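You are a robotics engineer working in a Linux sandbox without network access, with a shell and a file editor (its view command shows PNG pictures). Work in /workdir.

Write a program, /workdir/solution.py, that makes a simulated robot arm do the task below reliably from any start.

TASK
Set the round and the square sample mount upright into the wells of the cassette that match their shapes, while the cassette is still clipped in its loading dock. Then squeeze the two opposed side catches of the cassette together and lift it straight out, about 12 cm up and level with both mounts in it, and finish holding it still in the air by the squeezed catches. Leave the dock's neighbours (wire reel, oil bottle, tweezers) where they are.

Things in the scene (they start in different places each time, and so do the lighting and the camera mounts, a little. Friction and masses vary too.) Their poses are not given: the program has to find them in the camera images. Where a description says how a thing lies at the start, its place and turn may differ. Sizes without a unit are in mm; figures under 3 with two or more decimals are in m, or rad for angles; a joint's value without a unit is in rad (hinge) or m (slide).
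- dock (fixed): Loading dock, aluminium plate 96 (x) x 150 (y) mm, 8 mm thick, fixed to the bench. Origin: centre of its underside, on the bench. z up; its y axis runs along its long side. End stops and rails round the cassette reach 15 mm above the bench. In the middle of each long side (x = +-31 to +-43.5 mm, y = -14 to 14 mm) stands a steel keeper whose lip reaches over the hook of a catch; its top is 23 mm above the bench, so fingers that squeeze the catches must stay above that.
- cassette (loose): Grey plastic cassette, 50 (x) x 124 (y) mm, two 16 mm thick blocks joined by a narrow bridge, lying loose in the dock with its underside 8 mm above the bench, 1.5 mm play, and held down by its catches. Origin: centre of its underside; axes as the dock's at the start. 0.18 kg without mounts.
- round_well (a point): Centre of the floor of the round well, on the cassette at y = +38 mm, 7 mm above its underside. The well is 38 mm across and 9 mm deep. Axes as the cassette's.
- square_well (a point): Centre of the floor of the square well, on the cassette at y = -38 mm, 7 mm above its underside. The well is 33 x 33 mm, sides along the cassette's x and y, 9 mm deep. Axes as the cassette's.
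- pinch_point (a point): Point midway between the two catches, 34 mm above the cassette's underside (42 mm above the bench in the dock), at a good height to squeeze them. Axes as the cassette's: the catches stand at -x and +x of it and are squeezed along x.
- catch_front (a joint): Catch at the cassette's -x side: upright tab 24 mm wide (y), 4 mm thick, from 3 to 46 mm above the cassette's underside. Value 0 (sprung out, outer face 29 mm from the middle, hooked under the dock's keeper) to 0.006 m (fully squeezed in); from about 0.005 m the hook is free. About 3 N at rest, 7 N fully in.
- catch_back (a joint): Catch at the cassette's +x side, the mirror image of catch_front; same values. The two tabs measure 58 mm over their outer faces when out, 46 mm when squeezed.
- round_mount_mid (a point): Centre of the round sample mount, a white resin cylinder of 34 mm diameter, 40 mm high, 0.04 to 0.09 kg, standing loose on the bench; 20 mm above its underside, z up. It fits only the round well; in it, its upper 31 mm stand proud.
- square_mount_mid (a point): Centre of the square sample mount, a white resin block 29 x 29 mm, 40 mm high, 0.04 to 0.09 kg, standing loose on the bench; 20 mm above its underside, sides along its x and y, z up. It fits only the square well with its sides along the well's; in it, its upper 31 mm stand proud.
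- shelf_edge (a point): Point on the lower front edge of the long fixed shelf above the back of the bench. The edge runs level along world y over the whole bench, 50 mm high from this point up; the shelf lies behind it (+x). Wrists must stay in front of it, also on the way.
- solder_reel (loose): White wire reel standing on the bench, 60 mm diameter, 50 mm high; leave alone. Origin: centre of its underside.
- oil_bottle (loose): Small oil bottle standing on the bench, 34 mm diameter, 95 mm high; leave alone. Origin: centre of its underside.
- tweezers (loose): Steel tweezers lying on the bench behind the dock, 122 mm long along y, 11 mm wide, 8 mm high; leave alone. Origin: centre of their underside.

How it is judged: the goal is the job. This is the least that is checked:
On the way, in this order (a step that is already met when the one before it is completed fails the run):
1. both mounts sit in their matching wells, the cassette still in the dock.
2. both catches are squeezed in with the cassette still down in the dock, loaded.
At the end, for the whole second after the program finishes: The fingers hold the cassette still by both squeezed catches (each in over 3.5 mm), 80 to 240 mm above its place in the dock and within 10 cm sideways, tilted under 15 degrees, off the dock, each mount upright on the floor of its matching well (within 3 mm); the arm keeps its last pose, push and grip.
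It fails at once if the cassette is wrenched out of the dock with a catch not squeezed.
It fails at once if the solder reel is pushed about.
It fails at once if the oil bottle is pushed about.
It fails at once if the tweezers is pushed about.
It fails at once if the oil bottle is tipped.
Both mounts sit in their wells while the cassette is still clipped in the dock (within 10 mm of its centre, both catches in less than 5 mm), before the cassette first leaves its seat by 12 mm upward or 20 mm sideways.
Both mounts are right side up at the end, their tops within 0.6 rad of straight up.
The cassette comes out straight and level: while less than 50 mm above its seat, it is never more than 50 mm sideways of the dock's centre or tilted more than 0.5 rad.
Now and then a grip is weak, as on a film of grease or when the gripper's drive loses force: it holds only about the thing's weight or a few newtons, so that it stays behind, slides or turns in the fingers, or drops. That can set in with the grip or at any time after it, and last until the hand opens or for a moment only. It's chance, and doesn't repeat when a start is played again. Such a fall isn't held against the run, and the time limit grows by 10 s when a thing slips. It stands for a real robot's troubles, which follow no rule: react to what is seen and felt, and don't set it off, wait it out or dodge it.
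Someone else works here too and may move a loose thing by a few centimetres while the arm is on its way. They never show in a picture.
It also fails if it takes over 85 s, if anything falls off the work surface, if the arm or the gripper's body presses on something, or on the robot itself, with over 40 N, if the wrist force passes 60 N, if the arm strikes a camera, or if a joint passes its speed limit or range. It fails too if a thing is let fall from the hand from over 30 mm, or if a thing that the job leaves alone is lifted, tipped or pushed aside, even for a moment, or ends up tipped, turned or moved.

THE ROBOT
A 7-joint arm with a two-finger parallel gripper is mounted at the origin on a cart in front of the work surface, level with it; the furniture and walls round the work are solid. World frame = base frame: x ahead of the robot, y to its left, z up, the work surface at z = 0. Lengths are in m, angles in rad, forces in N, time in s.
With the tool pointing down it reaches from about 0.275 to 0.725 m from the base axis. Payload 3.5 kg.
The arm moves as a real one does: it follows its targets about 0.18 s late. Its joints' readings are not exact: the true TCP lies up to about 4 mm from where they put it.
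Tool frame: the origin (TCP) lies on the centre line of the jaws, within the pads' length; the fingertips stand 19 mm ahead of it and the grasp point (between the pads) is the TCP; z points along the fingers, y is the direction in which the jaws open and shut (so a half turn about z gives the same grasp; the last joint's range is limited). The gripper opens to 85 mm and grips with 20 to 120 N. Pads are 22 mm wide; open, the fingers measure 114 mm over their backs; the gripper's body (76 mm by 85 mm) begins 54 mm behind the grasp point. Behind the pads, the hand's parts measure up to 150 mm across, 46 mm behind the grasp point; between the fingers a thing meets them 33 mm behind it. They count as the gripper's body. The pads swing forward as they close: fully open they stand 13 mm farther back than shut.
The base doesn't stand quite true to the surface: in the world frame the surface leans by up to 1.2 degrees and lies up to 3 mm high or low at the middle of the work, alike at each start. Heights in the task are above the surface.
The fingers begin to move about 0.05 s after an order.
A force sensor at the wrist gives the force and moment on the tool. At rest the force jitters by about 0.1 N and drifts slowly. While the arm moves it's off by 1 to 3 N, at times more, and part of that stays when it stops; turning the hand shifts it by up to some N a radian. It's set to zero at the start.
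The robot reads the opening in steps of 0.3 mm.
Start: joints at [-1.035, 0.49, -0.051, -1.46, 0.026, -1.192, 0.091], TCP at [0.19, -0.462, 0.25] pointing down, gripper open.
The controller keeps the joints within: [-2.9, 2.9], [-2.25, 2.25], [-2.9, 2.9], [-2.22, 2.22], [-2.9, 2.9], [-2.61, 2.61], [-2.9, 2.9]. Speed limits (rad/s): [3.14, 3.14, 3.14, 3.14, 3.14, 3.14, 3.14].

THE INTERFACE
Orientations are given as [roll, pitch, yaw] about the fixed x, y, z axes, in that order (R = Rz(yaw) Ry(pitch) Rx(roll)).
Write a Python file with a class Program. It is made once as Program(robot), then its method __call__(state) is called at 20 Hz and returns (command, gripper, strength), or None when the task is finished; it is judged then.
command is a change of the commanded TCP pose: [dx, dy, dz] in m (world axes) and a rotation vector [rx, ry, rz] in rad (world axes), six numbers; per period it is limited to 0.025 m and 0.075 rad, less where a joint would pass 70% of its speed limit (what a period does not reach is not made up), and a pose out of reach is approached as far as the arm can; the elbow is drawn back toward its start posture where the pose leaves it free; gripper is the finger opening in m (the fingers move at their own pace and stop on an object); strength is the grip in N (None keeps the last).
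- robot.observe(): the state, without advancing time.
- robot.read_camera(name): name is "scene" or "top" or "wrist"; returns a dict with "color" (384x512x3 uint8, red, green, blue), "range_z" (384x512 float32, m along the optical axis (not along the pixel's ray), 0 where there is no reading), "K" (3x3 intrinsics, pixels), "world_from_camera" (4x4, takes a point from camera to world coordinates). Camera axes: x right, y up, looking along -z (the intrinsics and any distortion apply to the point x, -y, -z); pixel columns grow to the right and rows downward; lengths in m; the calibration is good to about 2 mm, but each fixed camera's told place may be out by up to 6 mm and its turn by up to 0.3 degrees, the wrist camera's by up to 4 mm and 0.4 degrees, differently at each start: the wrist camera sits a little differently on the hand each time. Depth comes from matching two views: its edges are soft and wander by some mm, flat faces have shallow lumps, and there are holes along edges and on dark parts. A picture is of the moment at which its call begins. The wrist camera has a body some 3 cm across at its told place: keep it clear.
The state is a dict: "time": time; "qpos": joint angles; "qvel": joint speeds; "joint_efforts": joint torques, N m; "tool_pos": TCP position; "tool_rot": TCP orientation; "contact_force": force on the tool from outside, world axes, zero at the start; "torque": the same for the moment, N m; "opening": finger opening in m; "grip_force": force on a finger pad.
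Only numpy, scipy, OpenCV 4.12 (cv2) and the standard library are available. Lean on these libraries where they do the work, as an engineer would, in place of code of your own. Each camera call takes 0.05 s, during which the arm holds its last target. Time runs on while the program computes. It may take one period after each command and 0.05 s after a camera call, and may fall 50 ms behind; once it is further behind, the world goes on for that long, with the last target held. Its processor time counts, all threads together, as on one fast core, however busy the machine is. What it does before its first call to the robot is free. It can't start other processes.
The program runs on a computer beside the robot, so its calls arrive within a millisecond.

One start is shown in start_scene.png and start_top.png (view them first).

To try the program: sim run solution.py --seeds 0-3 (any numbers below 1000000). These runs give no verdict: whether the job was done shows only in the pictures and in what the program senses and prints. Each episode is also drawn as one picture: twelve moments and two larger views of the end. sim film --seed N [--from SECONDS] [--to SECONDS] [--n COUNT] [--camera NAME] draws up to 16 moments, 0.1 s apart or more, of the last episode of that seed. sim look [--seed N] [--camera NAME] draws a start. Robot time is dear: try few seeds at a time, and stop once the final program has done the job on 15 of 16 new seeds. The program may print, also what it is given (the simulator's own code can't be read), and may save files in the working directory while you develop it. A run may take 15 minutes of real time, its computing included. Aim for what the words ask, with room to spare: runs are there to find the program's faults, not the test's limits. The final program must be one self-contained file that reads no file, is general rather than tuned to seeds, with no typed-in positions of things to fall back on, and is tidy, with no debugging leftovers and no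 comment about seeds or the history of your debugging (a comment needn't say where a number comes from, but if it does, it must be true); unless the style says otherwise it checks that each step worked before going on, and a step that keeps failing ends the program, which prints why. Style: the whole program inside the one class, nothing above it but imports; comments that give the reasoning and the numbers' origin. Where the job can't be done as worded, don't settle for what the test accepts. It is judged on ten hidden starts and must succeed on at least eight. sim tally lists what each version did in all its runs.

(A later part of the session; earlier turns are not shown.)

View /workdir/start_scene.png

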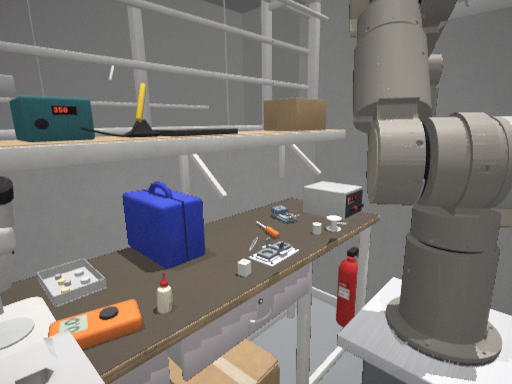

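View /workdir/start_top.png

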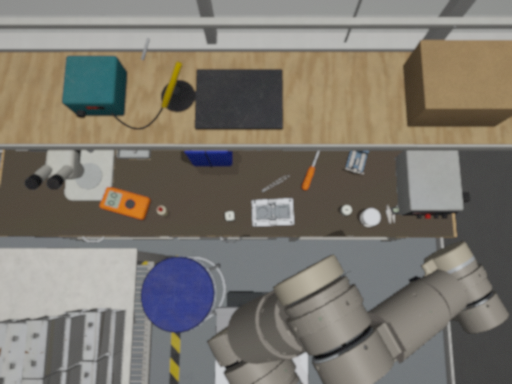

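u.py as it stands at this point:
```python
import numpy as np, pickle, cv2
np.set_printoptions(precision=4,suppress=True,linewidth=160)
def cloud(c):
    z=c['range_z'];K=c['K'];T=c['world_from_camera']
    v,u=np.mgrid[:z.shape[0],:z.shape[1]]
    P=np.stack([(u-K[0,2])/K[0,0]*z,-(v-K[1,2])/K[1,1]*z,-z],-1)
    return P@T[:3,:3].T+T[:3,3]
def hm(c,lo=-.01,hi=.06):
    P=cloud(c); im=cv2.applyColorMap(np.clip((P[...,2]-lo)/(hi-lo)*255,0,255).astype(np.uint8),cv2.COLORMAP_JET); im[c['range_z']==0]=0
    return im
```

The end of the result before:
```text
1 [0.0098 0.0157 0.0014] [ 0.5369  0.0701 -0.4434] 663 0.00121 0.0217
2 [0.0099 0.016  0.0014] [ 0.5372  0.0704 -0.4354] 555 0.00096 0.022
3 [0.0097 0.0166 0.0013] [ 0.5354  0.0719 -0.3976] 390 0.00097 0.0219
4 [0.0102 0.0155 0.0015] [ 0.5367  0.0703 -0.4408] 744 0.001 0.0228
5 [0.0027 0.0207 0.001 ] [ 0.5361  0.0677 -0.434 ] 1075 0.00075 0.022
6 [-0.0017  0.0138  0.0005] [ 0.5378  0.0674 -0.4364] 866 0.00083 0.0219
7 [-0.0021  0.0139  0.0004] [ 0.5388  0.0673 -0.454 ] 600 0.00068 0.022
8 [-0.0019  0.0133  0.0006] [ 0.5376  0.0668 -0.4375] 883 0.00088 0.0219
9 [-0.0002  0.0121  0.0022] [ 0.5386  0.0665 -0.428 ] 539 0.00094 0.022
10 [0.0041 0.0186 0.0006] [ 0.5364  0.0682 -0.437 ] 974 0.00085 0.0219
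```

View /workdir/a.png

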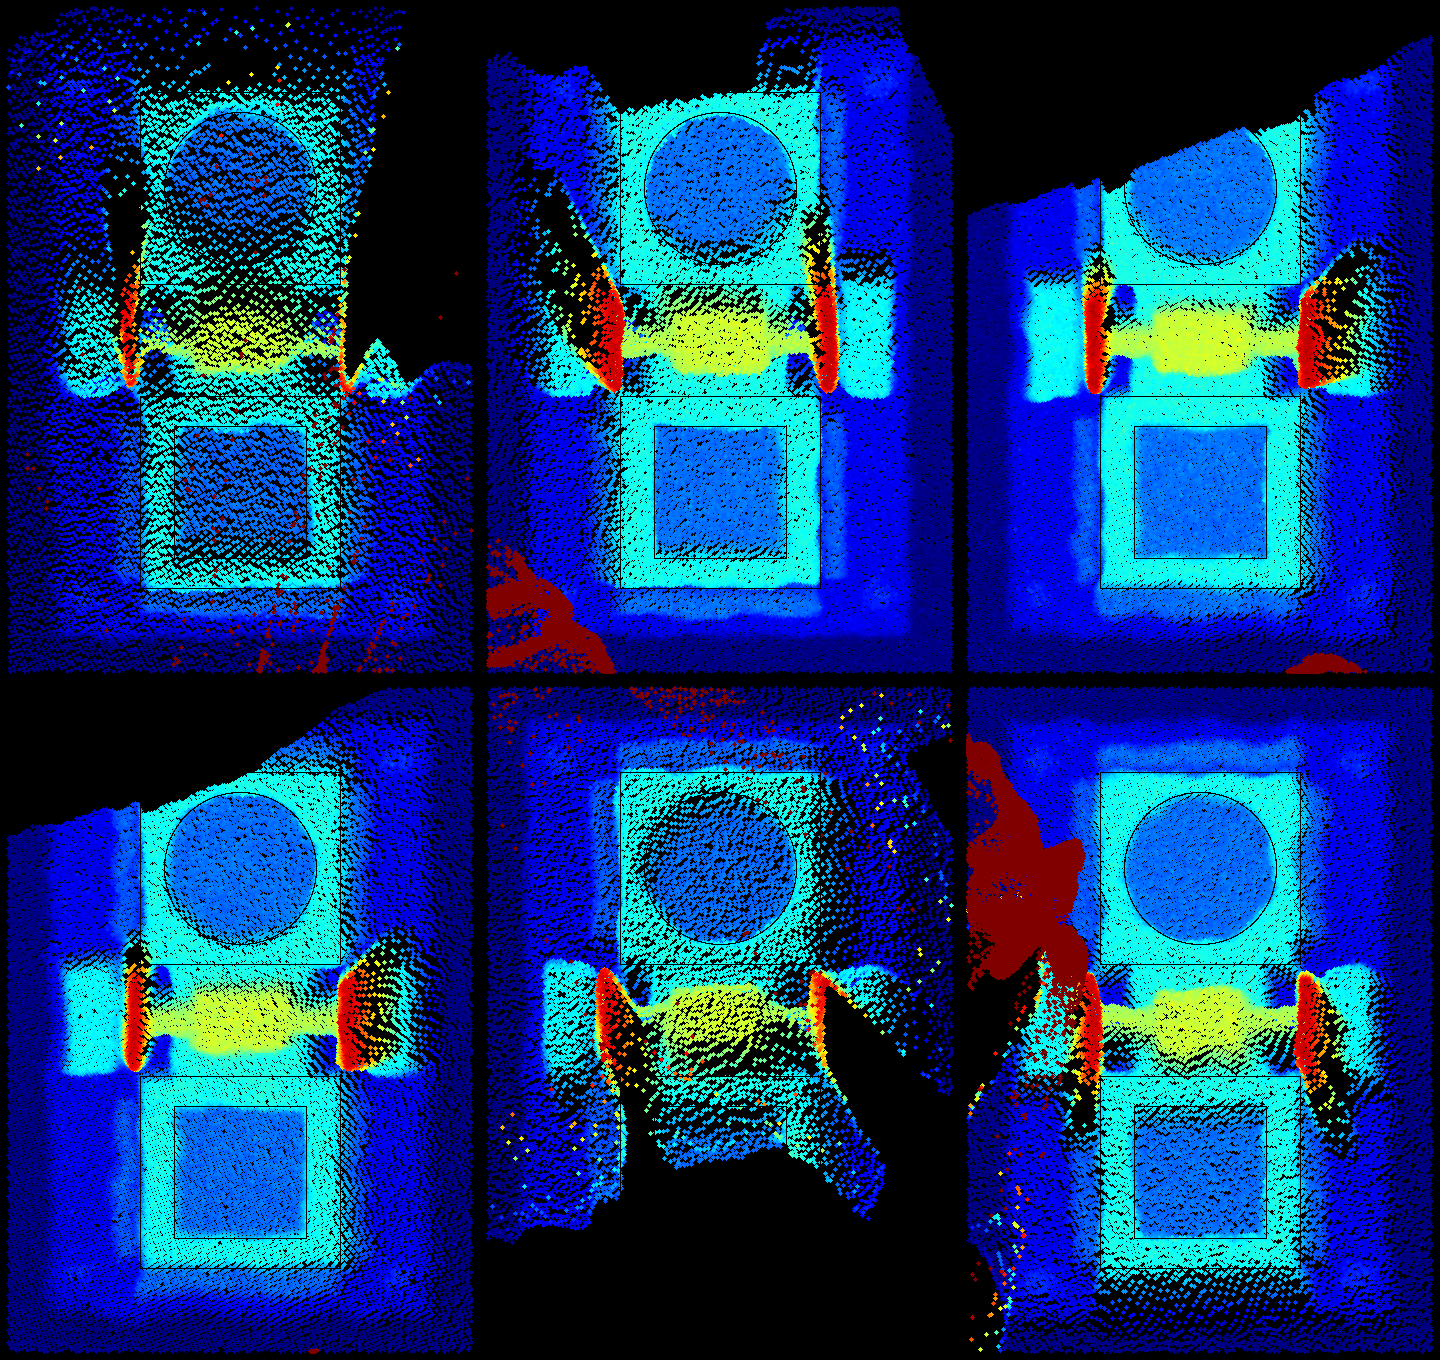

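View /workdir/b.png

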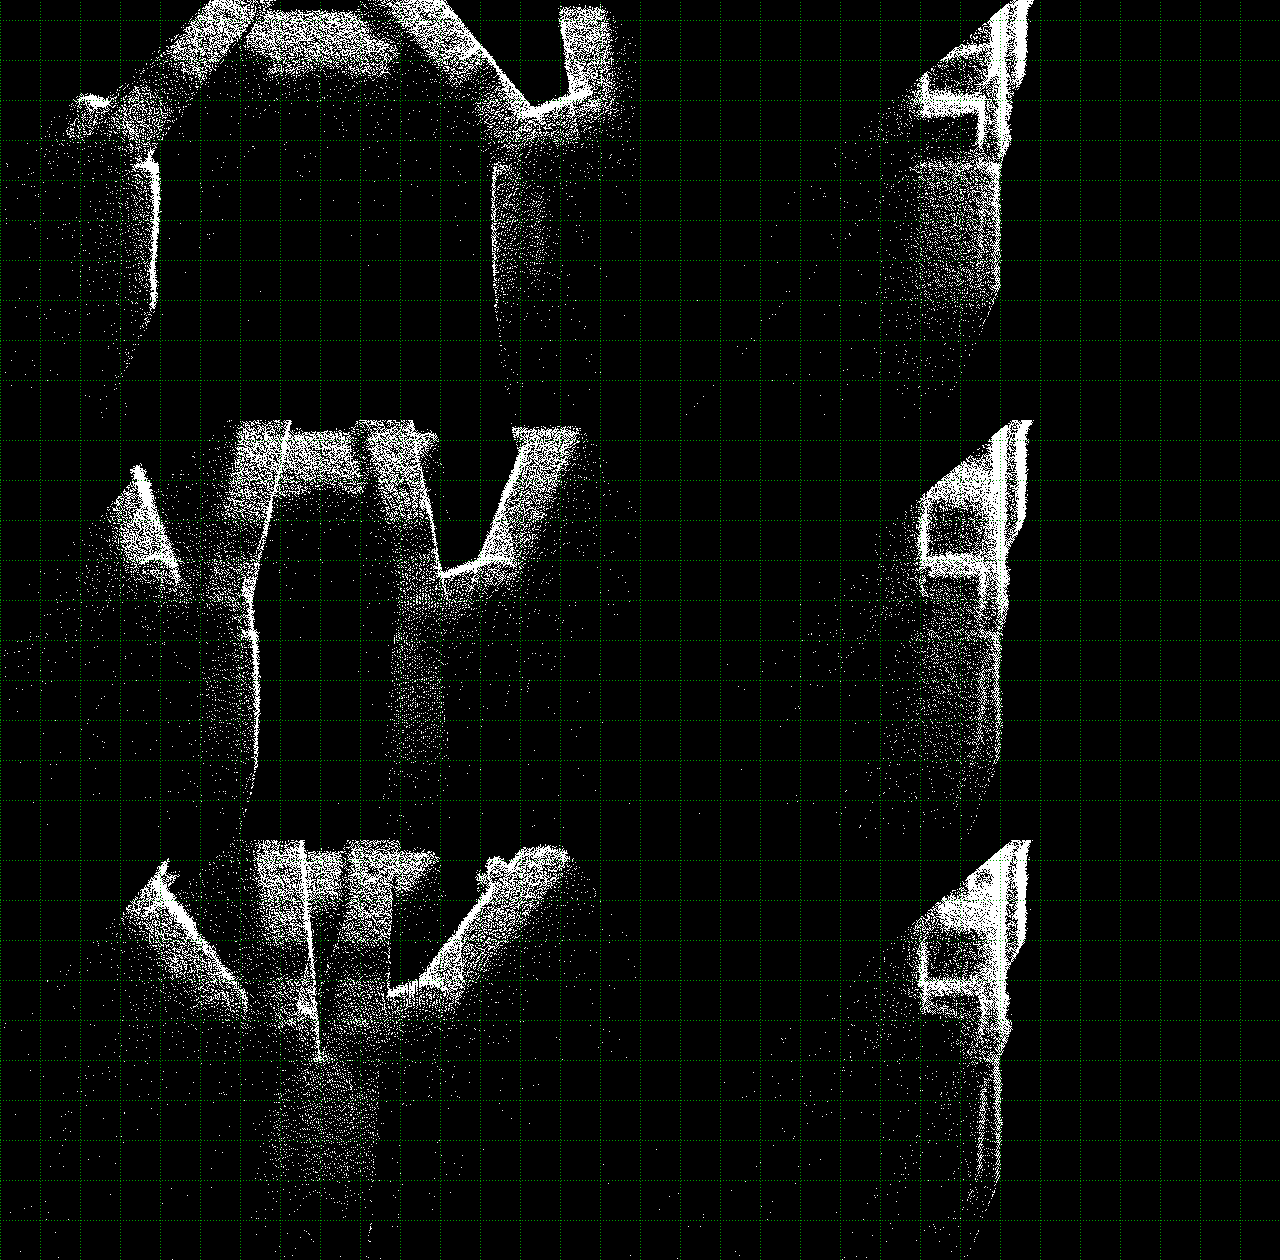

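```bash
cd /workdir; cat >> t1.py <<'E'
print()
for i in (5,6,8,10):
    c=sh[i]['wrist'];P=cloud(c);ok=c['range_z']>0
    q=P[ok&(abs(P[...,2])<.012)&(P[...,0]>.41)][::7]
    for k in range(6):
        A=np.c_[q[:,0]-.52,q[:,1],np.ones(len(q))];co=np.linalg.lstsq(A,q[:,2],rcond=None)[0];r=q[:,2]-A@co;q=q[abs(r)<2.2*r.std()]
    H=P[...,2]-(co[0]*(P[...,0]-.52)+co[1]*P[...,1]+co[2]);H[~ok]=np.nan
    l=loc(P.reshape(-1,3),[.537,.0677,-.436]);h=H.ravel()
    def reg(x0,x1,y0,y1): m=(abs(l[:,0])>x0)&(abs(l[:,0])<x1)&(l[:,1]>y0)&(l[:,1]<y1);return round(1000*np.nanmedian(h[m]),1)
    print('bench',reg(.055,.07,-.08,-.02),r.std().round(5),'plate',reg(.037,.045,-.055,-.025),'sq floor',reg(0,.012,-.05,-.026),'rd floor',reg(0,.012,.028,.048),'top',reg(.019,.023,-.058,-.02),'keeper',reg(.035,.041,-.01,.01),'housing',reg(0,.008,-.004,.004),'rail',reg(0,.015,-.068,-.065))
    if i==5:
        im=cv2.applyColorMap(np.clip((np.nan_to_num(H)+.003)/.006*255,0,255).astype(np.uint8),cv2.COLORMAP_JET);cv2.imwrite('a.png',cv2.resize(im,None,fx=2,fy=2))
        for y in (-.038,):
            m=(abs(l[:,1]-y)<.008)
            print([ (x,round(1000*np.nanmedian(h[m&(abs(l[:,0]-x/1000)<.0005)]),1).item()) for x in range(-52,53,1)])
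E
python3 t1.py 2>/dev/null| tail -6
```

View /workdir/a.png

```text

bench 0.1 0.00061 plate 5.9 sq floor 13.0 rd floor 13.0 top 21.8 keeper 20.9 housing 31.9 rail 12.7
[(-52, 0.6), (-51, 1.4), (-50, 2.5), (-49, 3.9), (-48, 4.6), (-47, 5.3), (-46, 5.6), (-45, 5.7), (-44, 5.7), (-43, 5.7), (-42, 5.7), (-41, 5.8), (-40, 5.6), (-39, 5.7), (-38, 5.5), (-37, 5.8), (-36, 6.0), (-35, 6.7), (-34, 7.6), (-33, 9.2), (-32, 10.1), (-31, 11.3), (-30, 12.7), (-29, 14.1), (-28, 15.6), (-27, 16.5), (-26, 19.6), (-25, 20.6), (-24, 21.4), (-23, 22.1), (-22, 22.1), (-21, 22.0), (-20, 21.9), (-19, 21.7), (-18, 19.1), (-17, 14.1), (-16, 13.0), (-15, 12.7), (-14, 12.8), (-13, 13.1), (-12, 13.3), (-11, 13.0), (-10, 13.1), (-9, 13.0), (-8, 13.2), (-7, 12.9), (-6, 13.0), (-5, 13.0), (-4, 12.9), (-3, 13.1), (-2, 12.9), (-1, 13.1), (0, 12.9), (1, 13.1), (2, 12.9), (3, 13.0), (4, 13.1), (5, 13.1), (6, 12.8), (7, 13.2), (8, 13.4), (9, 13.0), (10, 12.9), (11, 13.0), (12, 13.2), (13, 13.8), (14, 15.5), (15, 18.3), (16, 20.2), (17, 21.5), (18, 21.9), (19, 21.9), (20, 21.9), (21, 21.8), (22, 21.5), (23, 19.0), (24, 12.6), (25, 9.7), (26, 10.8), (27, 11.7), (28, 11.7), (29, 11.5), (30, 9.9), (31, 7.1), (32, 6.2), (33, 6.0), (34, 6.0), (35, 6.2), (36, 6.1), (37, 6.0), (38, 6.3), (39, 6.2), (40, 6.4), (41, 6.0), (42, 6.1), (43, 6.1), (44, 6.1), (45, 5.2), (46, 3.9), (47, 2.3), (48, 0.5), (49, -0.0), (50, 0.1), (51, -0.2), (52, -0.3)]
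bench -0.0 0.00059 plate 6.0 sq floor 13.0 rd floor 13.0 top 21.7 keeper 21.1 housing 32.0 rail 12.8
bench -0.0 0.00061 plate 6.0 sq floor 13.0 rd floor 13.0 top 21.7 keeper 21.2 housing 32.0 rail 12.7
bench 0.0 0.00058 plate 5.9 sq floor 13.0 rd floor 12.9 top 21.8 keeper 21.2 housing 32.1 rail 15.5
```

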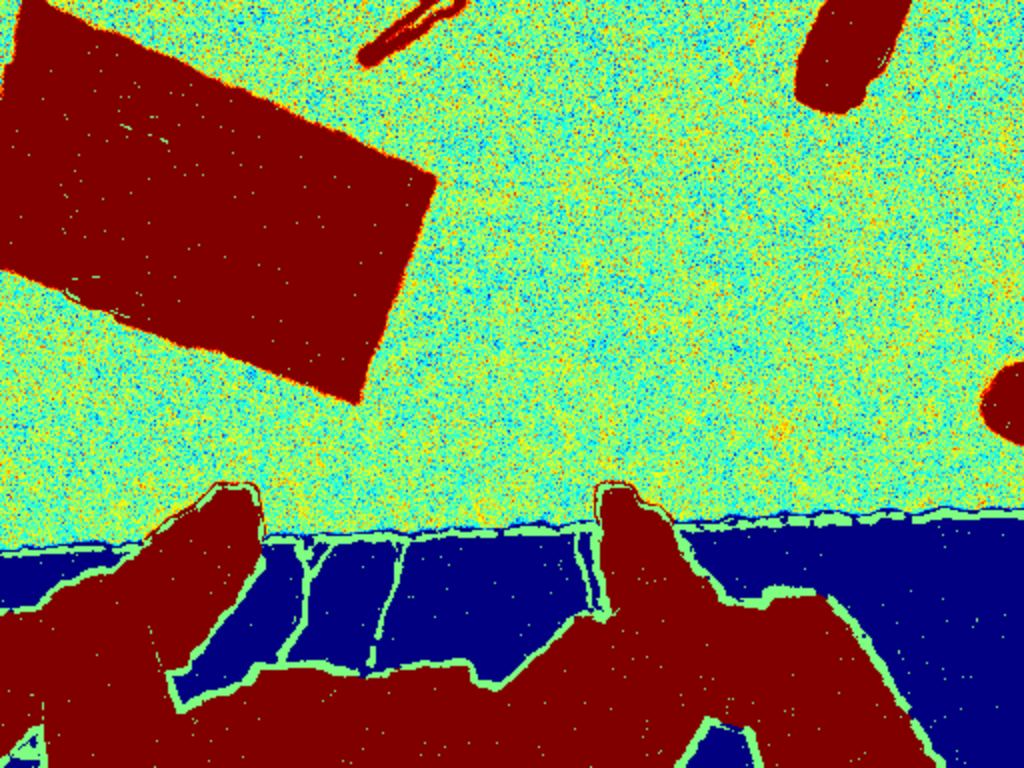

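```bash
cd /workdir; cat > k2.py <<'E'
from u import *
from scipy.spatial.transform import Rotation as R
log,sh=pickle.load(open('d/e1.pkl','rb'))
Q=np.array([l[0]['qpos'] for l in log]);t=np.array([l[0]['time'] for l in log])
ax=np.array([[0,0,1],[0,1,0],[0,0,1],[0,-1,0],[0,0,1],[0,-1,0],[0,0,1.]])
LK=np.array([[0,0,.3447],[0,.1194,.4167],[0,0,0],[0,-.0993,.3311],[0,0,0],[0,-.0761,.3421],[0,0,0]])
def fk(q):
    r=np.eye(3);p=np.zeros(3);A=[];O=[]
    for i in range(7):
        A.append(r@ax[i]);O.append(p);r=r@cv2.Rodrigues(ax[i]*q[i])[0];p=p+r@LK[i]
    A=np.array(A);O=np.array(O);return p,r,np.vstack([np.cross(A,p-O).T,A.T])
q0=np.array([-1.035, 0.49, -0.051, -1.46, 0.026, -1.192, 0.091])
X=[];Y=[]
for i in range(10,len(Q)-1):
    p,r,J=fk((Q[i]+Q[i+1])/2);n=np.linalg.svd(J)[2][-1];n*=np.sign(n[2])
    Y.append(n@(Q[i+1]-Q[i]));X.append(n*(q0-Q[i]))
    if i%8==0: print(round(t[i],2),Q[i].round(2),n.round(2),round(Y[-1],4))
X=np.array(X);Y=np.array(Y);c=np.linalg.lstsq(X,Y,rcond=None)[0];print(c,Y.std(),(Y-X@c).std())
E
python3 k2.py
```

```text
0.8 [-0.88  0.45 -0.08 -1.55  0.04 -1.14  0.28] [-0.46 -0.25  0.68 -0.26 -0.34  0.04  0.29] -0.0003
1.2 [-0.6   0.43 -0.11 -1.65  0.04 -1.06  0.66] [-0.47 -0.25  0.67 -0.26 -0.34  0.04  0.3 ] -0.0006
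1.6 [-0.35  0.45 -0.11 -1.67  0.04 -1.03  1.04] [-0.46 -0.25  0.66 -0.26 -0.36  0.05  0.31] -0.0013
2.0 [-0.25  0.48 -0.11 -1.64  0.04 -1.02  1.2 ] [-0.44 -0.25  0.65 -0.26 -0.38  0.05  0.32] -0.0002
2.4 [-0.25  0.48 -0.11 -1.64  0.04 -1.02  1.21] [-0.44 -0.25  0.65 -0.26 -0.38  0.05  0.32] -0.0002
2.8 [-0.24  0.48 -0.11 -1.63  0.04 -1.02  1.21] [-0.44 -0.25  0.65 -0.26 -0.38  0.05  0.32] -0.0012
3.35 [-0.23  0.48 -0.11 -1.64  0.04 -1.02  1.22] [-0.44 -0.25  0.65 -0.26 -0.38  0.05  0.32] -0.0002
3.75 [-0.1   0.48 -0.11 -1.69  0.05 -0.97  1.35] [-0.44 -0.25  0.64 -0.26 -0.39  0.05  0.33] -0.0009
4.15 [ 0.08  0.51 -0.11 -1.71  0.05 -0.93  1.53] [-0.43 -0.24  0.63 -0.26 -0.41  0.06  0.35] -0.001
4.55 [ 0.15  0.53 -0.1  -1.71  0.05 -0.91  1.6 ] [-0.42 -0.24  0.62 -0.26 -0.42  0.06  0.36] -0.0004
4.95 [ 0.15  0.53 -0.1  -1.7   0.05 -0.91  1.61] [-0.42 -0.24  0.62 -0.26 -0.42  0.06  0.36] -0.0009
5.5 [ 0.16  0.53 -0.11 -1.7   0.05 -0.91  1.6 ] [-0.42 -0.24  0.62 -0.26 -0.42  0.06  0.36] -0.0003
5.9 [ 0.16  0.55 -0.11 -1.71  0.06 -0.88  1.6 ] [-0.41 -0.24  0.61 -0.26 -0.44  0.07  0.38] -0.0006
6.3 [ 0.16  0.62 -0.11 -1.75  0.07 -0.78  1.59] [-0.38 -0.23  0.56 -0.26 -0.49  0.08  0.42] -0.0004
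6.7 [ 0.16  0.63 -0.11 -1.75  0.07 -0.76  1.59] [-0.37 -0.22  0.56 -0.26 -0.5   0.09  0.42] -0.0004
7.1 [ 0.16  0.63 -0.11 -1.75  0.08 -0.76  1.58] [-0.37 -0.23  0.55 -0.26 -0.5   0.09  0.42] -0.0007
7.65 [ 0.16  0.64 -0.12 -1.75  0.08 -0.76  1.58] [-0.37 -0.23  0.55 -0.26 -0.5   0.09  0.42] -0.0006
8.05 [ 0.11  0.64 -0.12 -1.75  0.08 -0.76  1.53] [-0.37 -0.23  0.55 -0.26 -0.5   0.09  0.42] -0.0006
8.45 [ 0.07  0.64 -0.12 -1.74  0.08 -0.76  1.5 ] [-0.37 -0.23  0.55 -0.26 -0.5   0.09  0.42] -0.0004
8.85 [ 0.07  0.64 -0.12 -1.74  0.08 -0.77  1.49] [-0.37 -0.23  0.55 -0.26 -0.5   0.09  0.42] -0.0001
9.4 [ 0.07  0.64 -0.12 -1.74  0.08 -0.77  1.49] [-0.36 -0.23  0.55 -0.26 -0.5   0.09  0.42] -0.0003
9.8 [ 0.12  0.64 -0.12 -1.74  0.08 -0.76  1.53] [-0.36 -0.23  0.55 -0.26 -0.5   0.09  0.42] -0.0002
10.2 [ 0.23  0.64 -0.13 -1.75  0.09 -0.76  1.63] [-0.36 -0.23  0.55 -0.26 -0.5   0.09  0.43] 0.0001
10.6 [ 0.25  0.64 -0.13 -1.75  0.09 -0.76  1.66] [-0.36 -0.23  0.55 -0.26 -0.5   0.09  0.43] -0.0001
11.0 [ 0.26  0.64 -0.13 -1.75  0.09 -0.76  1.66] [-0.36 -0.23  0.55 -0.26 -0.5   0.09  0.42] -0.0001
11.55 [ 0.26  0.64 -0.13 -1.75  0.09 -0.76  1.65] [-0.36 -0.23  0.55 -0.26 -0.5   0.09  0.42] -0.0011
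11.95 [ 0.21  0.62 -0.08 -1.77  0.04 -0.75  1.43] [-0.38 -0.22  0.56 -0.27 -0.49  0.08  0.42] -0.0019
12.35 [ 0.09  0.57  0.04 -1.84 -0.05 -0.73  0.93] [-0.42 -0.19  0.57 -0.27 -0.46  0.06  0.42] -0.0056
12.75 [-0.02  0.54  0.14 -1.88 -0.12 -0.71  0.42] [-0.44 -0.17  0.59 -0.28 -0.43  0.04  0.41] -0.0086
13.15 [-0.03  0.53  0.14 -1.89 -0.12 -0.71  0.22] [-0.44 -0.17  0.59 -0.28 -0.43  0.04  0.41] -0.0095
13.55 [-0.01  0.55  0.11 -1.87 -0.09 -0.71  0.19] [-0.43 -0.18  0.58 -0.28 -0.44  0.05  0.41] -0.0078
14.1 [ 0.02  0.56  0.07 -1.85 -0.06 -0.72  0.16] [-0.42 -0.19  0.58 -0.27 -0.45  0.06  0.41] -0.0032
14.5 [ 0.03  0.56  0.06 -1.85 -0.05 -0.72  0.07] [-0.42 -0.19  0.58 -0.27 -0.46  0.06  0.42] -0.0073
14.9 [-0.03  0.54  0.14 -1.88 -0.1  -0.72 -0.32] [-0.44 -0.17  0.59 -0.28 -0.43  0.05  0.41] -0.0084
15.3 [-0.11  0.52  0.24 -1.91 -0.16 -0.72 -0.85] [-0.46 -0.15  0.6  -0.28 -0.4   0.03  0.4 ] -0.0113
15.7 [-0.14  0.51  0.28 -1.93 -0.18 -0.73 -1.21] [-0.47 -0.15  0.61 -0.28 -0.39  0.03  0.4 ] -0.0102
16.1 [-0.11  0.52  0.23 -1.91 -0.15 -0.73 -1.3 ] [-0.46 -0.16  0.6  -0.28 -0.4   0.04  0.4 ] -0.0111
16.5 [-0.07  0.53  0.18 -1.88 -0.12 -0.73 -1.33] [-0.45 -0.17  0.6  -0.28 -0.42  0.04  0.4 ] -0.0095
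17.05 [-0.04  0.55  0.14 -1.86 -0.09 -0.74 -1.36] [-0.44 -0.18  0.59 -0.28 -0.43  0.05  0.4 ] -0.0078
17.45 [-0.06  0.56  0.1  -1.84 -0.06 -0.74 -1.43] [-0.43 -0.18  0.59 -0.28 -0.44  0.06  0.41] -0.0068
17.85 [-0.08  0.57  0.08 -1.82 -0.04 -0.75 -1.49] [-0.42 -0.19  0.58 -0.28 -0.45  0.06  0.41] -0.0059
18.25 [-0.06  0.58  0.05 -1.81 -0.02 -0.75 -1.51] [-0.41 -0.19  0.58 -0.27 -0.46  0.07  0.41] -0.0052
18.8 [-0.04  0.59  0.02 -1.79  0.   -0.76 -1.53] [-0.41 -0.2   0.58 -0.27 -0.46  0.07  0.41] -0.0021
19.2 [-0.01  0.58  0.01 -1.78  0.02 -0.78 -1.52] [-0.41 -0.21  0.59 -0.27 -0.45  0.07  0.4 ] -0.0037
19.6 [ 0.06  0.54 -0.01 -1.76  0.03 -0.84 -1.48] [-0.43 -0.22  0.61 -0.27 -0.42  0.06  0.37] -0.0032
20.0 [ 0.08  0.53 -0.03 -1.75  0.04 -0.86 -1.47] [-0.43 -0.22  0.62 -0.27 -0.42  0.07  0.37] -0.0027
20.4 [ 0.09  0.54 -0.04 -1.74  0.05 -0.86 -1.48] [-0.43 -0.22  0.61 -0.27 -0.42  0.07  0.37] -0.0024
20.95 [ 0.1   0.54 -0.05 -1.74  0.05 -0.86 -1.48] [-0.42 -0.23  0.61 -0.27 -0.43  0.07  0.37] -0.002
21.35 [ 0.21  0.55 -0.07 -1.76  0.06 -0.77 -1.39] [-0.4  -0.22  0.58 -0.27 -0.46  0.08  0.4 ] -0.0024
21.75 [ 0.45  0.59 -0.12 -1.76  0.04 -0.62 -1.18] [-0.34 -0.21  0.51 -0.26 -0.54  0.09  0.45] -0.0017
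22.15 [ 0.58  0.65 -0.17 -1.74  0.02 -0.54 -1.06] [-0.3  -0.2   0.46 -0.25 -0.59  0.09  0.49] -0.0009
22.55 [ 0.6   0.65 -0.18 -1.73  0.02 -0.54 -1.05] [-0.29 -0.2   0.46 -0.25 -0.59  0.09  0.49] -0.0017
22.95 [ 0.6   0.65 -0.18 -1.73  0.02 -0.54 -1.06] [-0.29 -0.2   0.45 -0.25 -0.6   0.09  0.49] -0.003
23.5 [ 0.61  0.66 -0.2  -1.72  0.04 -0.54 -1.03] [-0.29 -0.2   0.45 -0.25 -0.6   0.1   0.49] -0.0005
23.9 [ 0.66  0.7  -0.27 -1.69  0.14 -0.54 -0.77] [-0.26 -0.21  0.44 -0.24 -0.61  0.12  0.49] 0.002
24.3 [ 0.73  0.77 -0.39 -1.64  0.3  -0.55 -0.31] [-0.21 -0.23  0.43 -0.23 -0.63  0.16  0.49] 0.0062
24.7 [ 0.77  0.83 -0.46 -1.6   0.41 -0.56  0.08] [-0.19 -0.24  0.43 -0.22 -0.63  0.18  0.49] 0.009
25.1 [ 0.76  0.83 -0.45 -1.6   0.4  -0.56  0.2 ] [-0.19 -0.24  0.43 -0.22 -0.63  0.18  0.49] 0.0095
25.5 [ 0.75  0.81 -0.42 -1.62  0.35 -0.54  0.23] [-0.2  -0.23  0.43 -0.22 -0.63  0.17  0.49] 0.0077
[0.0002 0.0419 0.0335 0.027  0.023  0.0428 0.0002] 0.00452661429286708 0.0012568221776340475
```

```bash
cd /workdir; cat > p2.py <<'E'
import numpy as np, pickle, time, os
from scipy.spatial.transform import Rotation as R
class Program:
    def __init__(s, robot):
        s.r=robot; s.g=s.run(); s.shots=[]; s.o=.085
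    def __call__(s, st):
        s.st=st
        c=next(s.g,None)
        if c is None:
            pickle.dump(s.shots,open('d/v_%d.pkl'%s.n,'wb')); return None
        return c,s.o,40
    def move(s,p,yaw,T,tilt=0):
        p0=s.p.copy(); R1=R.from_euler('y',tilt)*R.from_euler('xyz',[np.pi,0,yaw]); w=(R1*s.R.inv()).as_rotvec(); n=int(T*20); a0=0
        for i in range(1,n+1):
            t=i/n; a=t**3*(10-15*t+6*t*t); d=a-a0;a0=a
            dp=(np.array(p)-p0)*d; s.p=s.p+dp; s.R=R.from_rotvec(w*d)*s.R
            yield np.r_[dp,w*d]
        for i in range(5): yield np.zeros(6)
        s.shots.append(dict(st=s.r.observe(),wrist=s.r.read_camera('wrist')))
    def run(s):
        s.n=int(s.r.read_camera('top')['world_from_camera'][0,3]*1e7)%100000;print(s.n)
        s.p=np.array([.19,-.462,.25]); s.R=R.from_euler('xyz',[np.pi,0,-1.1785])
        yield from s.move([.43,-.33,.19],0,1.9,-.25)
        for y in (-.11,.11,.33): yield from s.move([.43,y,.19],0,1.1,-.25)
E
sim run p2.py --seeds 19-23 | grep -v -e printed -e drawn; cat > t2.py <<'E'
from u import *
import glob
from scipy.spatial.transform import Rotation as R
rows=[]
for f in sorted(glob.glob('d/v_*')):
    sh=pickle.load(open(f,'rb'));M=np.full((200,650),-1.)
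    for s in sh:
        c=s['wrist'];z=c['range_z'];zm=cv2.medianBlur(z,3);P=cloud(dict(c,range_z=zm));st=s['st']
        L=(P-st['tool_pos'])@R.from_euler('xyz',st['tool_rot']).as_matrix()
        hand=cv2.dilate(((L[...,2]<.025)&(abs(L[...,1])<.09)&(L[...,0]<.045)&(zm>0)).astype('u1'),np.ones((11,11)))>0
        sp=cv2.morphologyEx(zm,cv2.MORPH_GRADIENT,np.ones((3,3)))
        ok=(zm>0)&~hand&(sp<5*zm/286)
        q=P[ok&(abs(P[...,2])<.02)&(P[...,0]>.3)][::7]
        for k in range(6):
            A=np.c_[q[:,0]-.52,q[:,1],np.ones(len(q))];co=np.linalg.lstsq(A,q[:,2],rcond=None)[0];r=q[:,2]-A@co;q=q[abs(r)<2.2*r.std()]
        p=P[ok];h=p[:,2]-(co[0]*(p[:,0]-.52)+co[1]*p[:,1]+co[2])
        i=((.75-p[:,0])/.002).astype(int);j=((.65-p[:,1])/.002).astype(int);k=(i>=0)&(i<200)&(j>=0)&(j<650)&(h>-.02)
        N=np.full(M.shape,-1.);np.maximum.at(N,(i[k],j[k]),h[k]);M=np.where(N>-1,N,M)
        l=L[(z>0)&(L[...,2]<.02)&(abs(L[...,1])<.09)]
        pad=l[(l[:,2]>-.025)&(l[:,2]<-.003)]
        yl=np.median(pad[(pad[:,1]<0)&(abs(pad[:,0])<.006),1]);yr=np.median(pad[(pad[:,1]>0)&(abs(pad[:,0])<.006),1]);ey=yl+.0425
        xf=np.median(pad[(pad[:,1]-ey>.0445)&(pad[:,1]-ey<.048),0])
        el=l[(l[:,1]-ey>.056)&(l[:,1]-ey<.060)&(abs(l[:,0]-xf+.011)<.005)&(l[:,2]>-.06)&(l[:,2]<-.035)]
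        print(f,co,r.std().round(4),np.array([yl,yr,xf,np.median(el[:,2])])*1000,len(el))
    im=cv2.applyColorMap(np.clip((M+.005)/.1*255,0,255).astype('u1'),cv2.COLORMAP_JET);im[M==-1]=0
    rows.append(cv2.resize(im[20:185],None,fx=2.4,fy=2.4,interpolation=0))
cv2.imwrite('a.png',np.vstack(rows))
cv2.imwrite('b.png',np.vstack([np.hstack([s['wrist']['color'][...,::-1] for s in sh]),np.hstack([hm(s['wrist'],-.01,.1) for s in sh])]))
E
python3 t2.py
```

View /workdir/a.png

View /workdir/b.png

```text
seed 19: ran (7.75 s)
  peaks (forces smoothed over 0.04 s; joint_speed as a share of its limit): {'wrist_N': 1.24, 'joint_speed': 0.4}
    73750
seed 20: ran (7.75 s)
  peaks (forces smoothed over 0.04 s; joint_speed as a share of its limit): {'wrist_N': 1.24, 'joint_speed': 0.4}; upsets: ['round_mount was moved 26 mm at 5.4 s']
    23956
seed 21: ran (7.75 s)
  peaks (forces smoothed over 0.04 s; joint_speed as a share of its limit): {'wrist_N': 1.24, 'joint_speed': 0.4}
    48579
seed 22: ran (7.75 s)
  peaks (forces smoothed over 0.04 s; joint_speed as a share of its limit): {'wrist_N': 1.24, 'joint_speed': 0.4}
    82527
seed 23: ran (7.75 s)
  peaks (forces smoothed over 0.04 s; joint_speed as a share of its limit): {'wrist_N': 1.24, 'joint_speed': 0.4}; upsets: ['round_mount was moved 27 mm at 1.3 s']
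    92331
5 run
d/v_23956.pkl [-0.0006  0.0224 -0.0008] 0.0003 [-43.0007  42.9112  11.3851 -48.6599] 362
d/v_23956.pkl [-0.0008  0.0196 -0.0017] 0.0003 [-42.9757  42.6156  11.3712 -48.6683] 365
d/v_23956.pkl [ 0.0012  0.0161 -0.0013] 0.0003 [-43.013   42.763   11.3413 -48.6463] 374
d/v_23956.pkl [ 0.0039  0.0147 -0.0004] 0.0003 [-43.0579  42.613   11.347  -48.6077] 373
d/v_48579.pkl [ 0.0041  0.0162 -0.0022] 0.0003 [-43.1056  42.4345  12.6808 -48.6982] 368
d/v_48579.pkl [ 0.0039  0.0134 -0.0018] 0.0003 [-43.0574  42.4266  12.6576 -48.8224] 370
d/v_48579.pkl [ 0.0062  0.0099 -0.    ] 0.0003 [-42.9754  42.4959  12.5817 -48.7389] 374
d/v_48579.pkl [0.0087 0.0086 0.0022] 0.0003 [-42.944   42.376   12.653  -48.9327] 372
d/v_73750.pkl [0.0077 0.0217 0.0003] 0.0003 [-44.6095  40.2377  10.3761 -48.1491] 362
d/v_73750.pkl [ 0.0079  0.0189 -0.0005] 0.0003 [-44.7025  40.373   10.4763 -48.1804] 356
d/v_73750.pkl [0.0097 0.0154 0.    ] 0.0003 [-44.6881  40.2534  10.4243 -48.2296] 353
d/v_73750.pkl [0.0125 0.0141 0.001 ] 0.0003 [-44.7062  40.6817  10.2831 -48.1986] 351
d/v_82527.pkl [ 0.0062  0.0185 -0.0008] 0.0003 [-41.6974  42.6581  10.3118 -47.4738] 351
d/v_82527.pkl [ 0.0061  0.0157 -0.0009] 0.0003 [-41.6756  42.7153  10.3783 -47.4629] 354
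d/v_82527.pkl [0.0082 0.0123 0.0003] 0.0003 [-41.8885  42.6873  10.4116 -47.2905] 343
d/v_82527.pkl [0.0108 0.011  0.0019] 0.0003 [-41.7875  42.729   10.2476 -47.3933] 340
d/v_92331.pkl [-0.0003  0.0185  0.002 ] 0.0003 [-42.3262  42.599   10.5166 -51.5788] 408
d/v_92331.pkl [-0.0004  0.0156  0.0018] 0.0003 [-42.2961  42.7975  10.4168 -51.6197] 381
d/v_92331.pkl [0.0017 0.0121 0.0031] 0.0003 [-42.3748  42.6127  10.5842 -51.5556] 388
d/v_92331.pkl [0.0041 0.0109 0.0048] 0.0003 [-42.3211  42.7768  10.5141 -51.6071] 395
```

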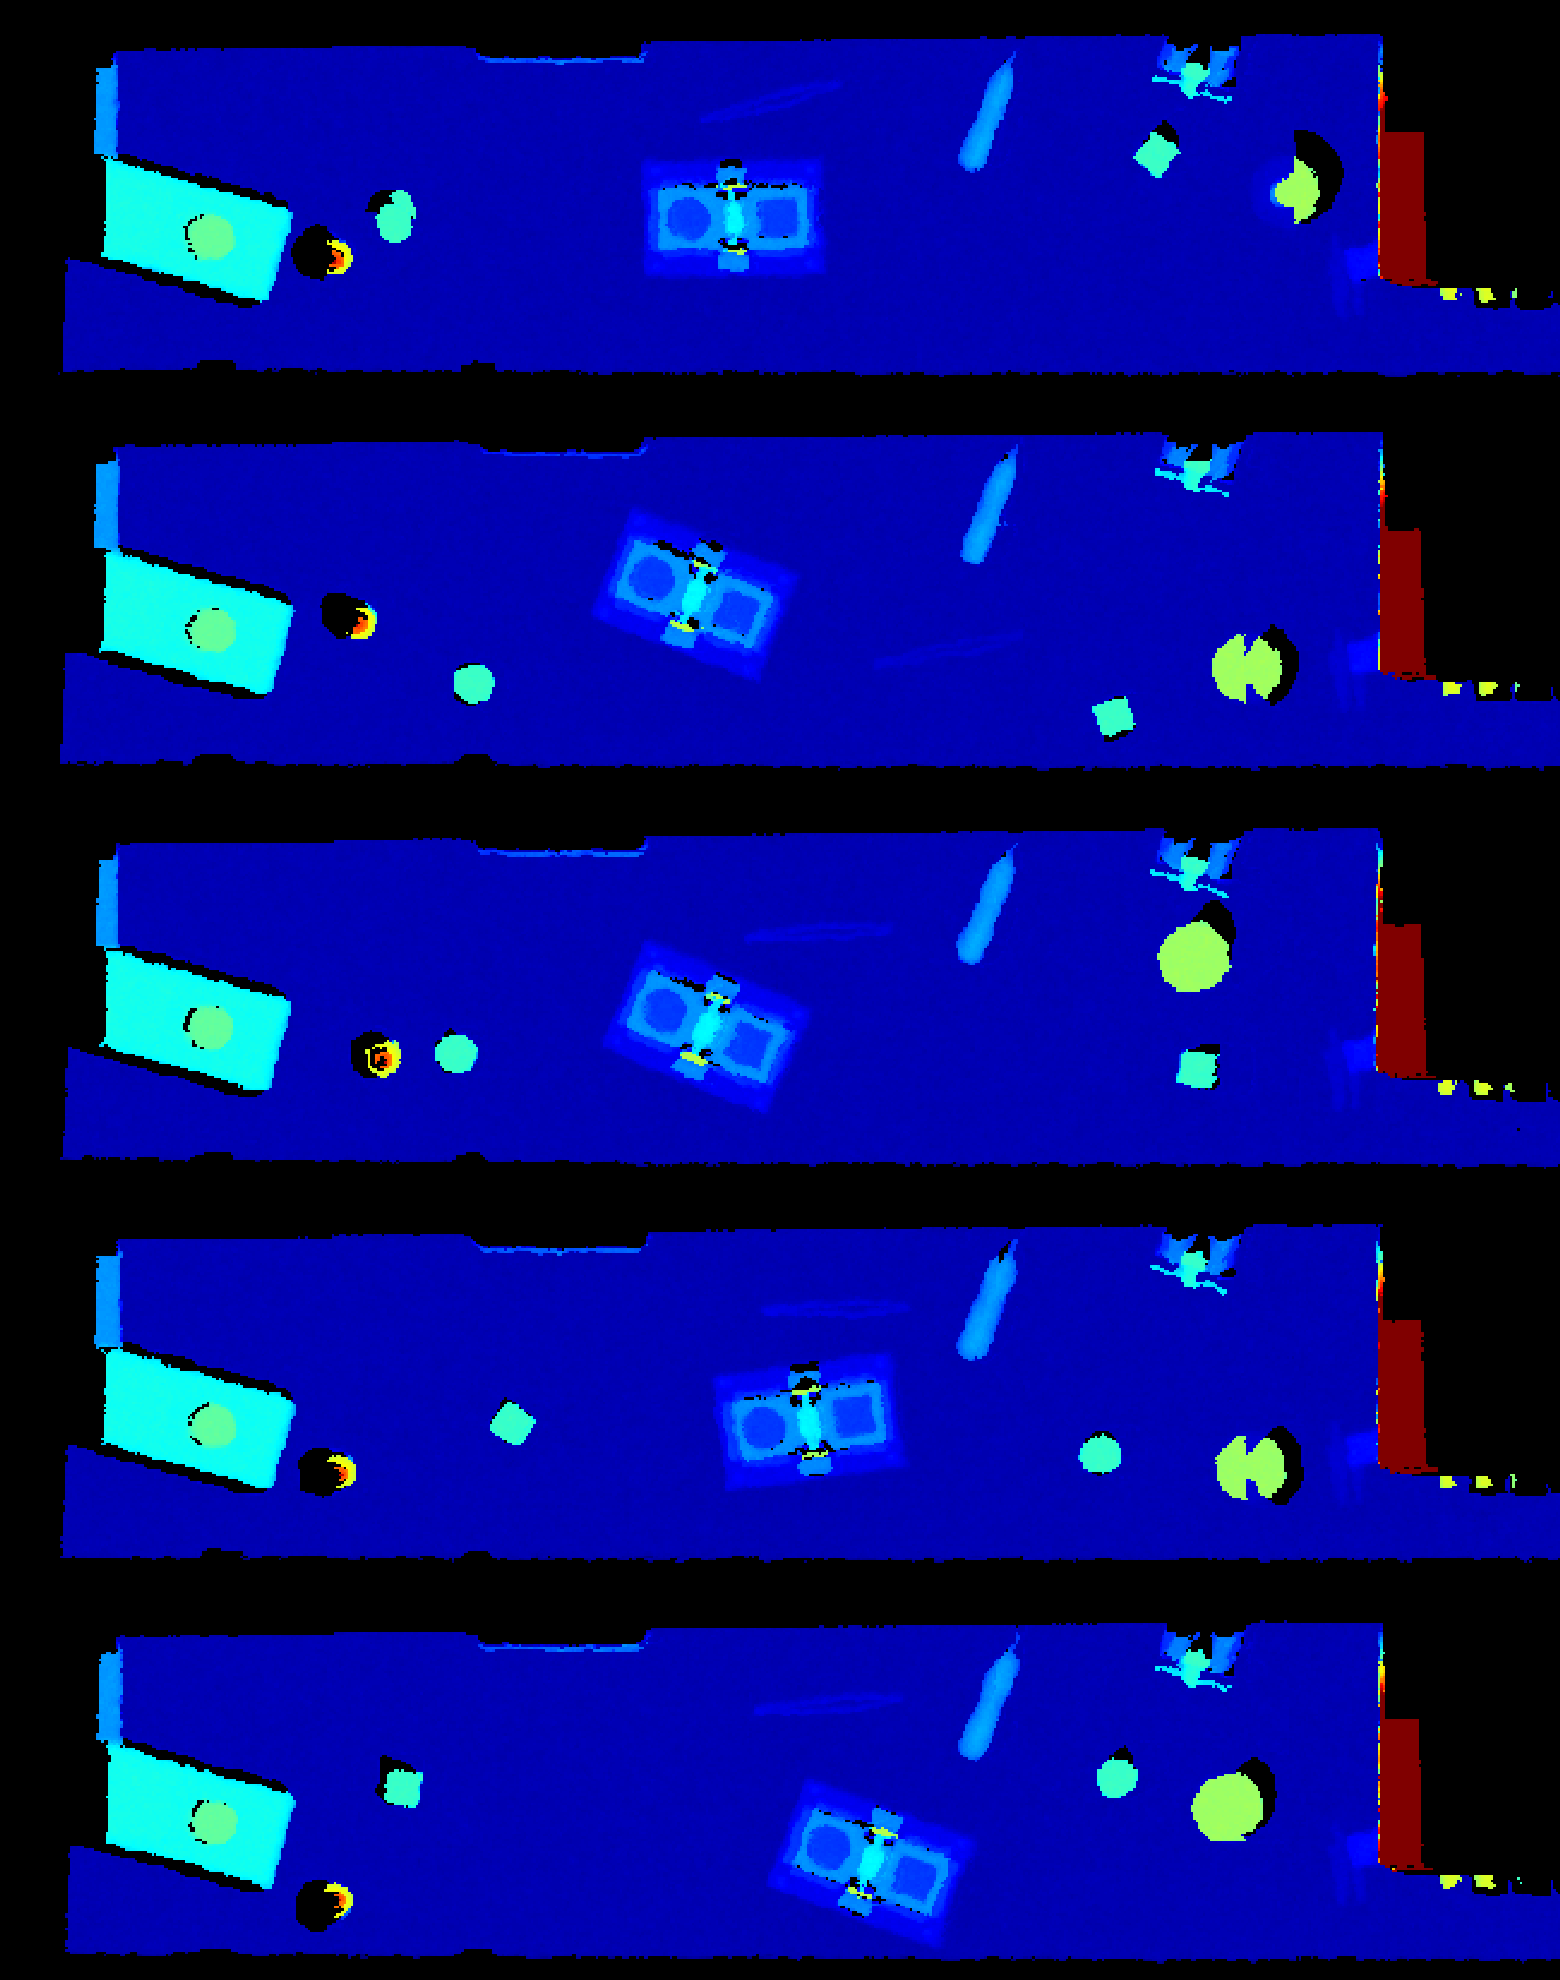

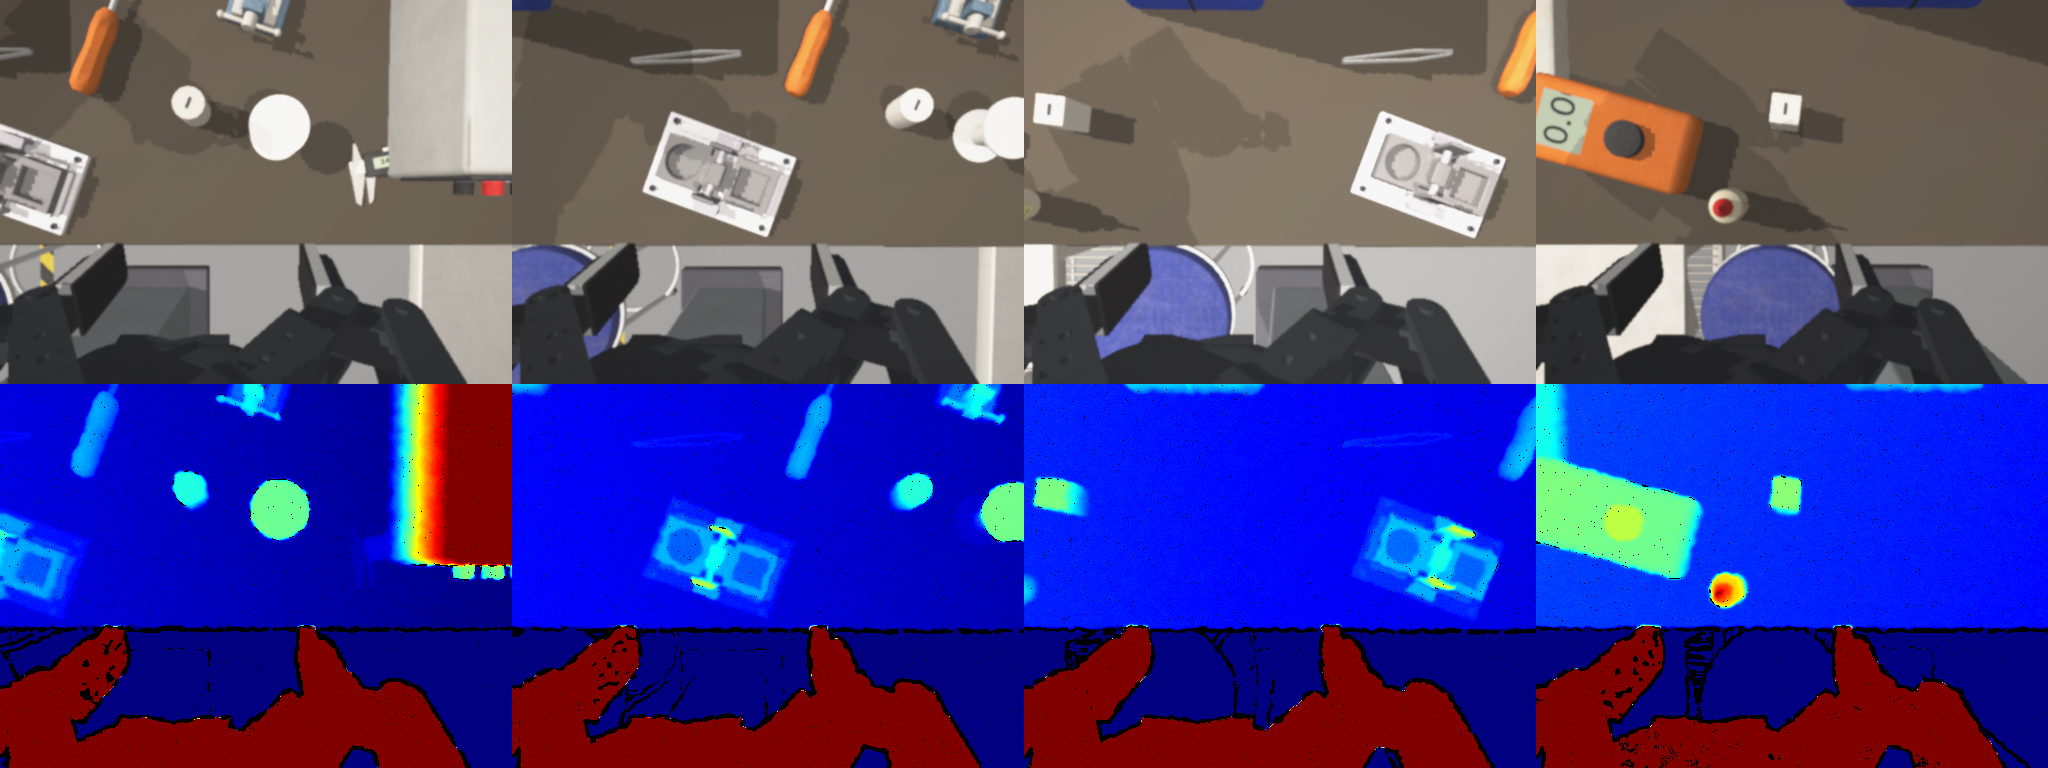

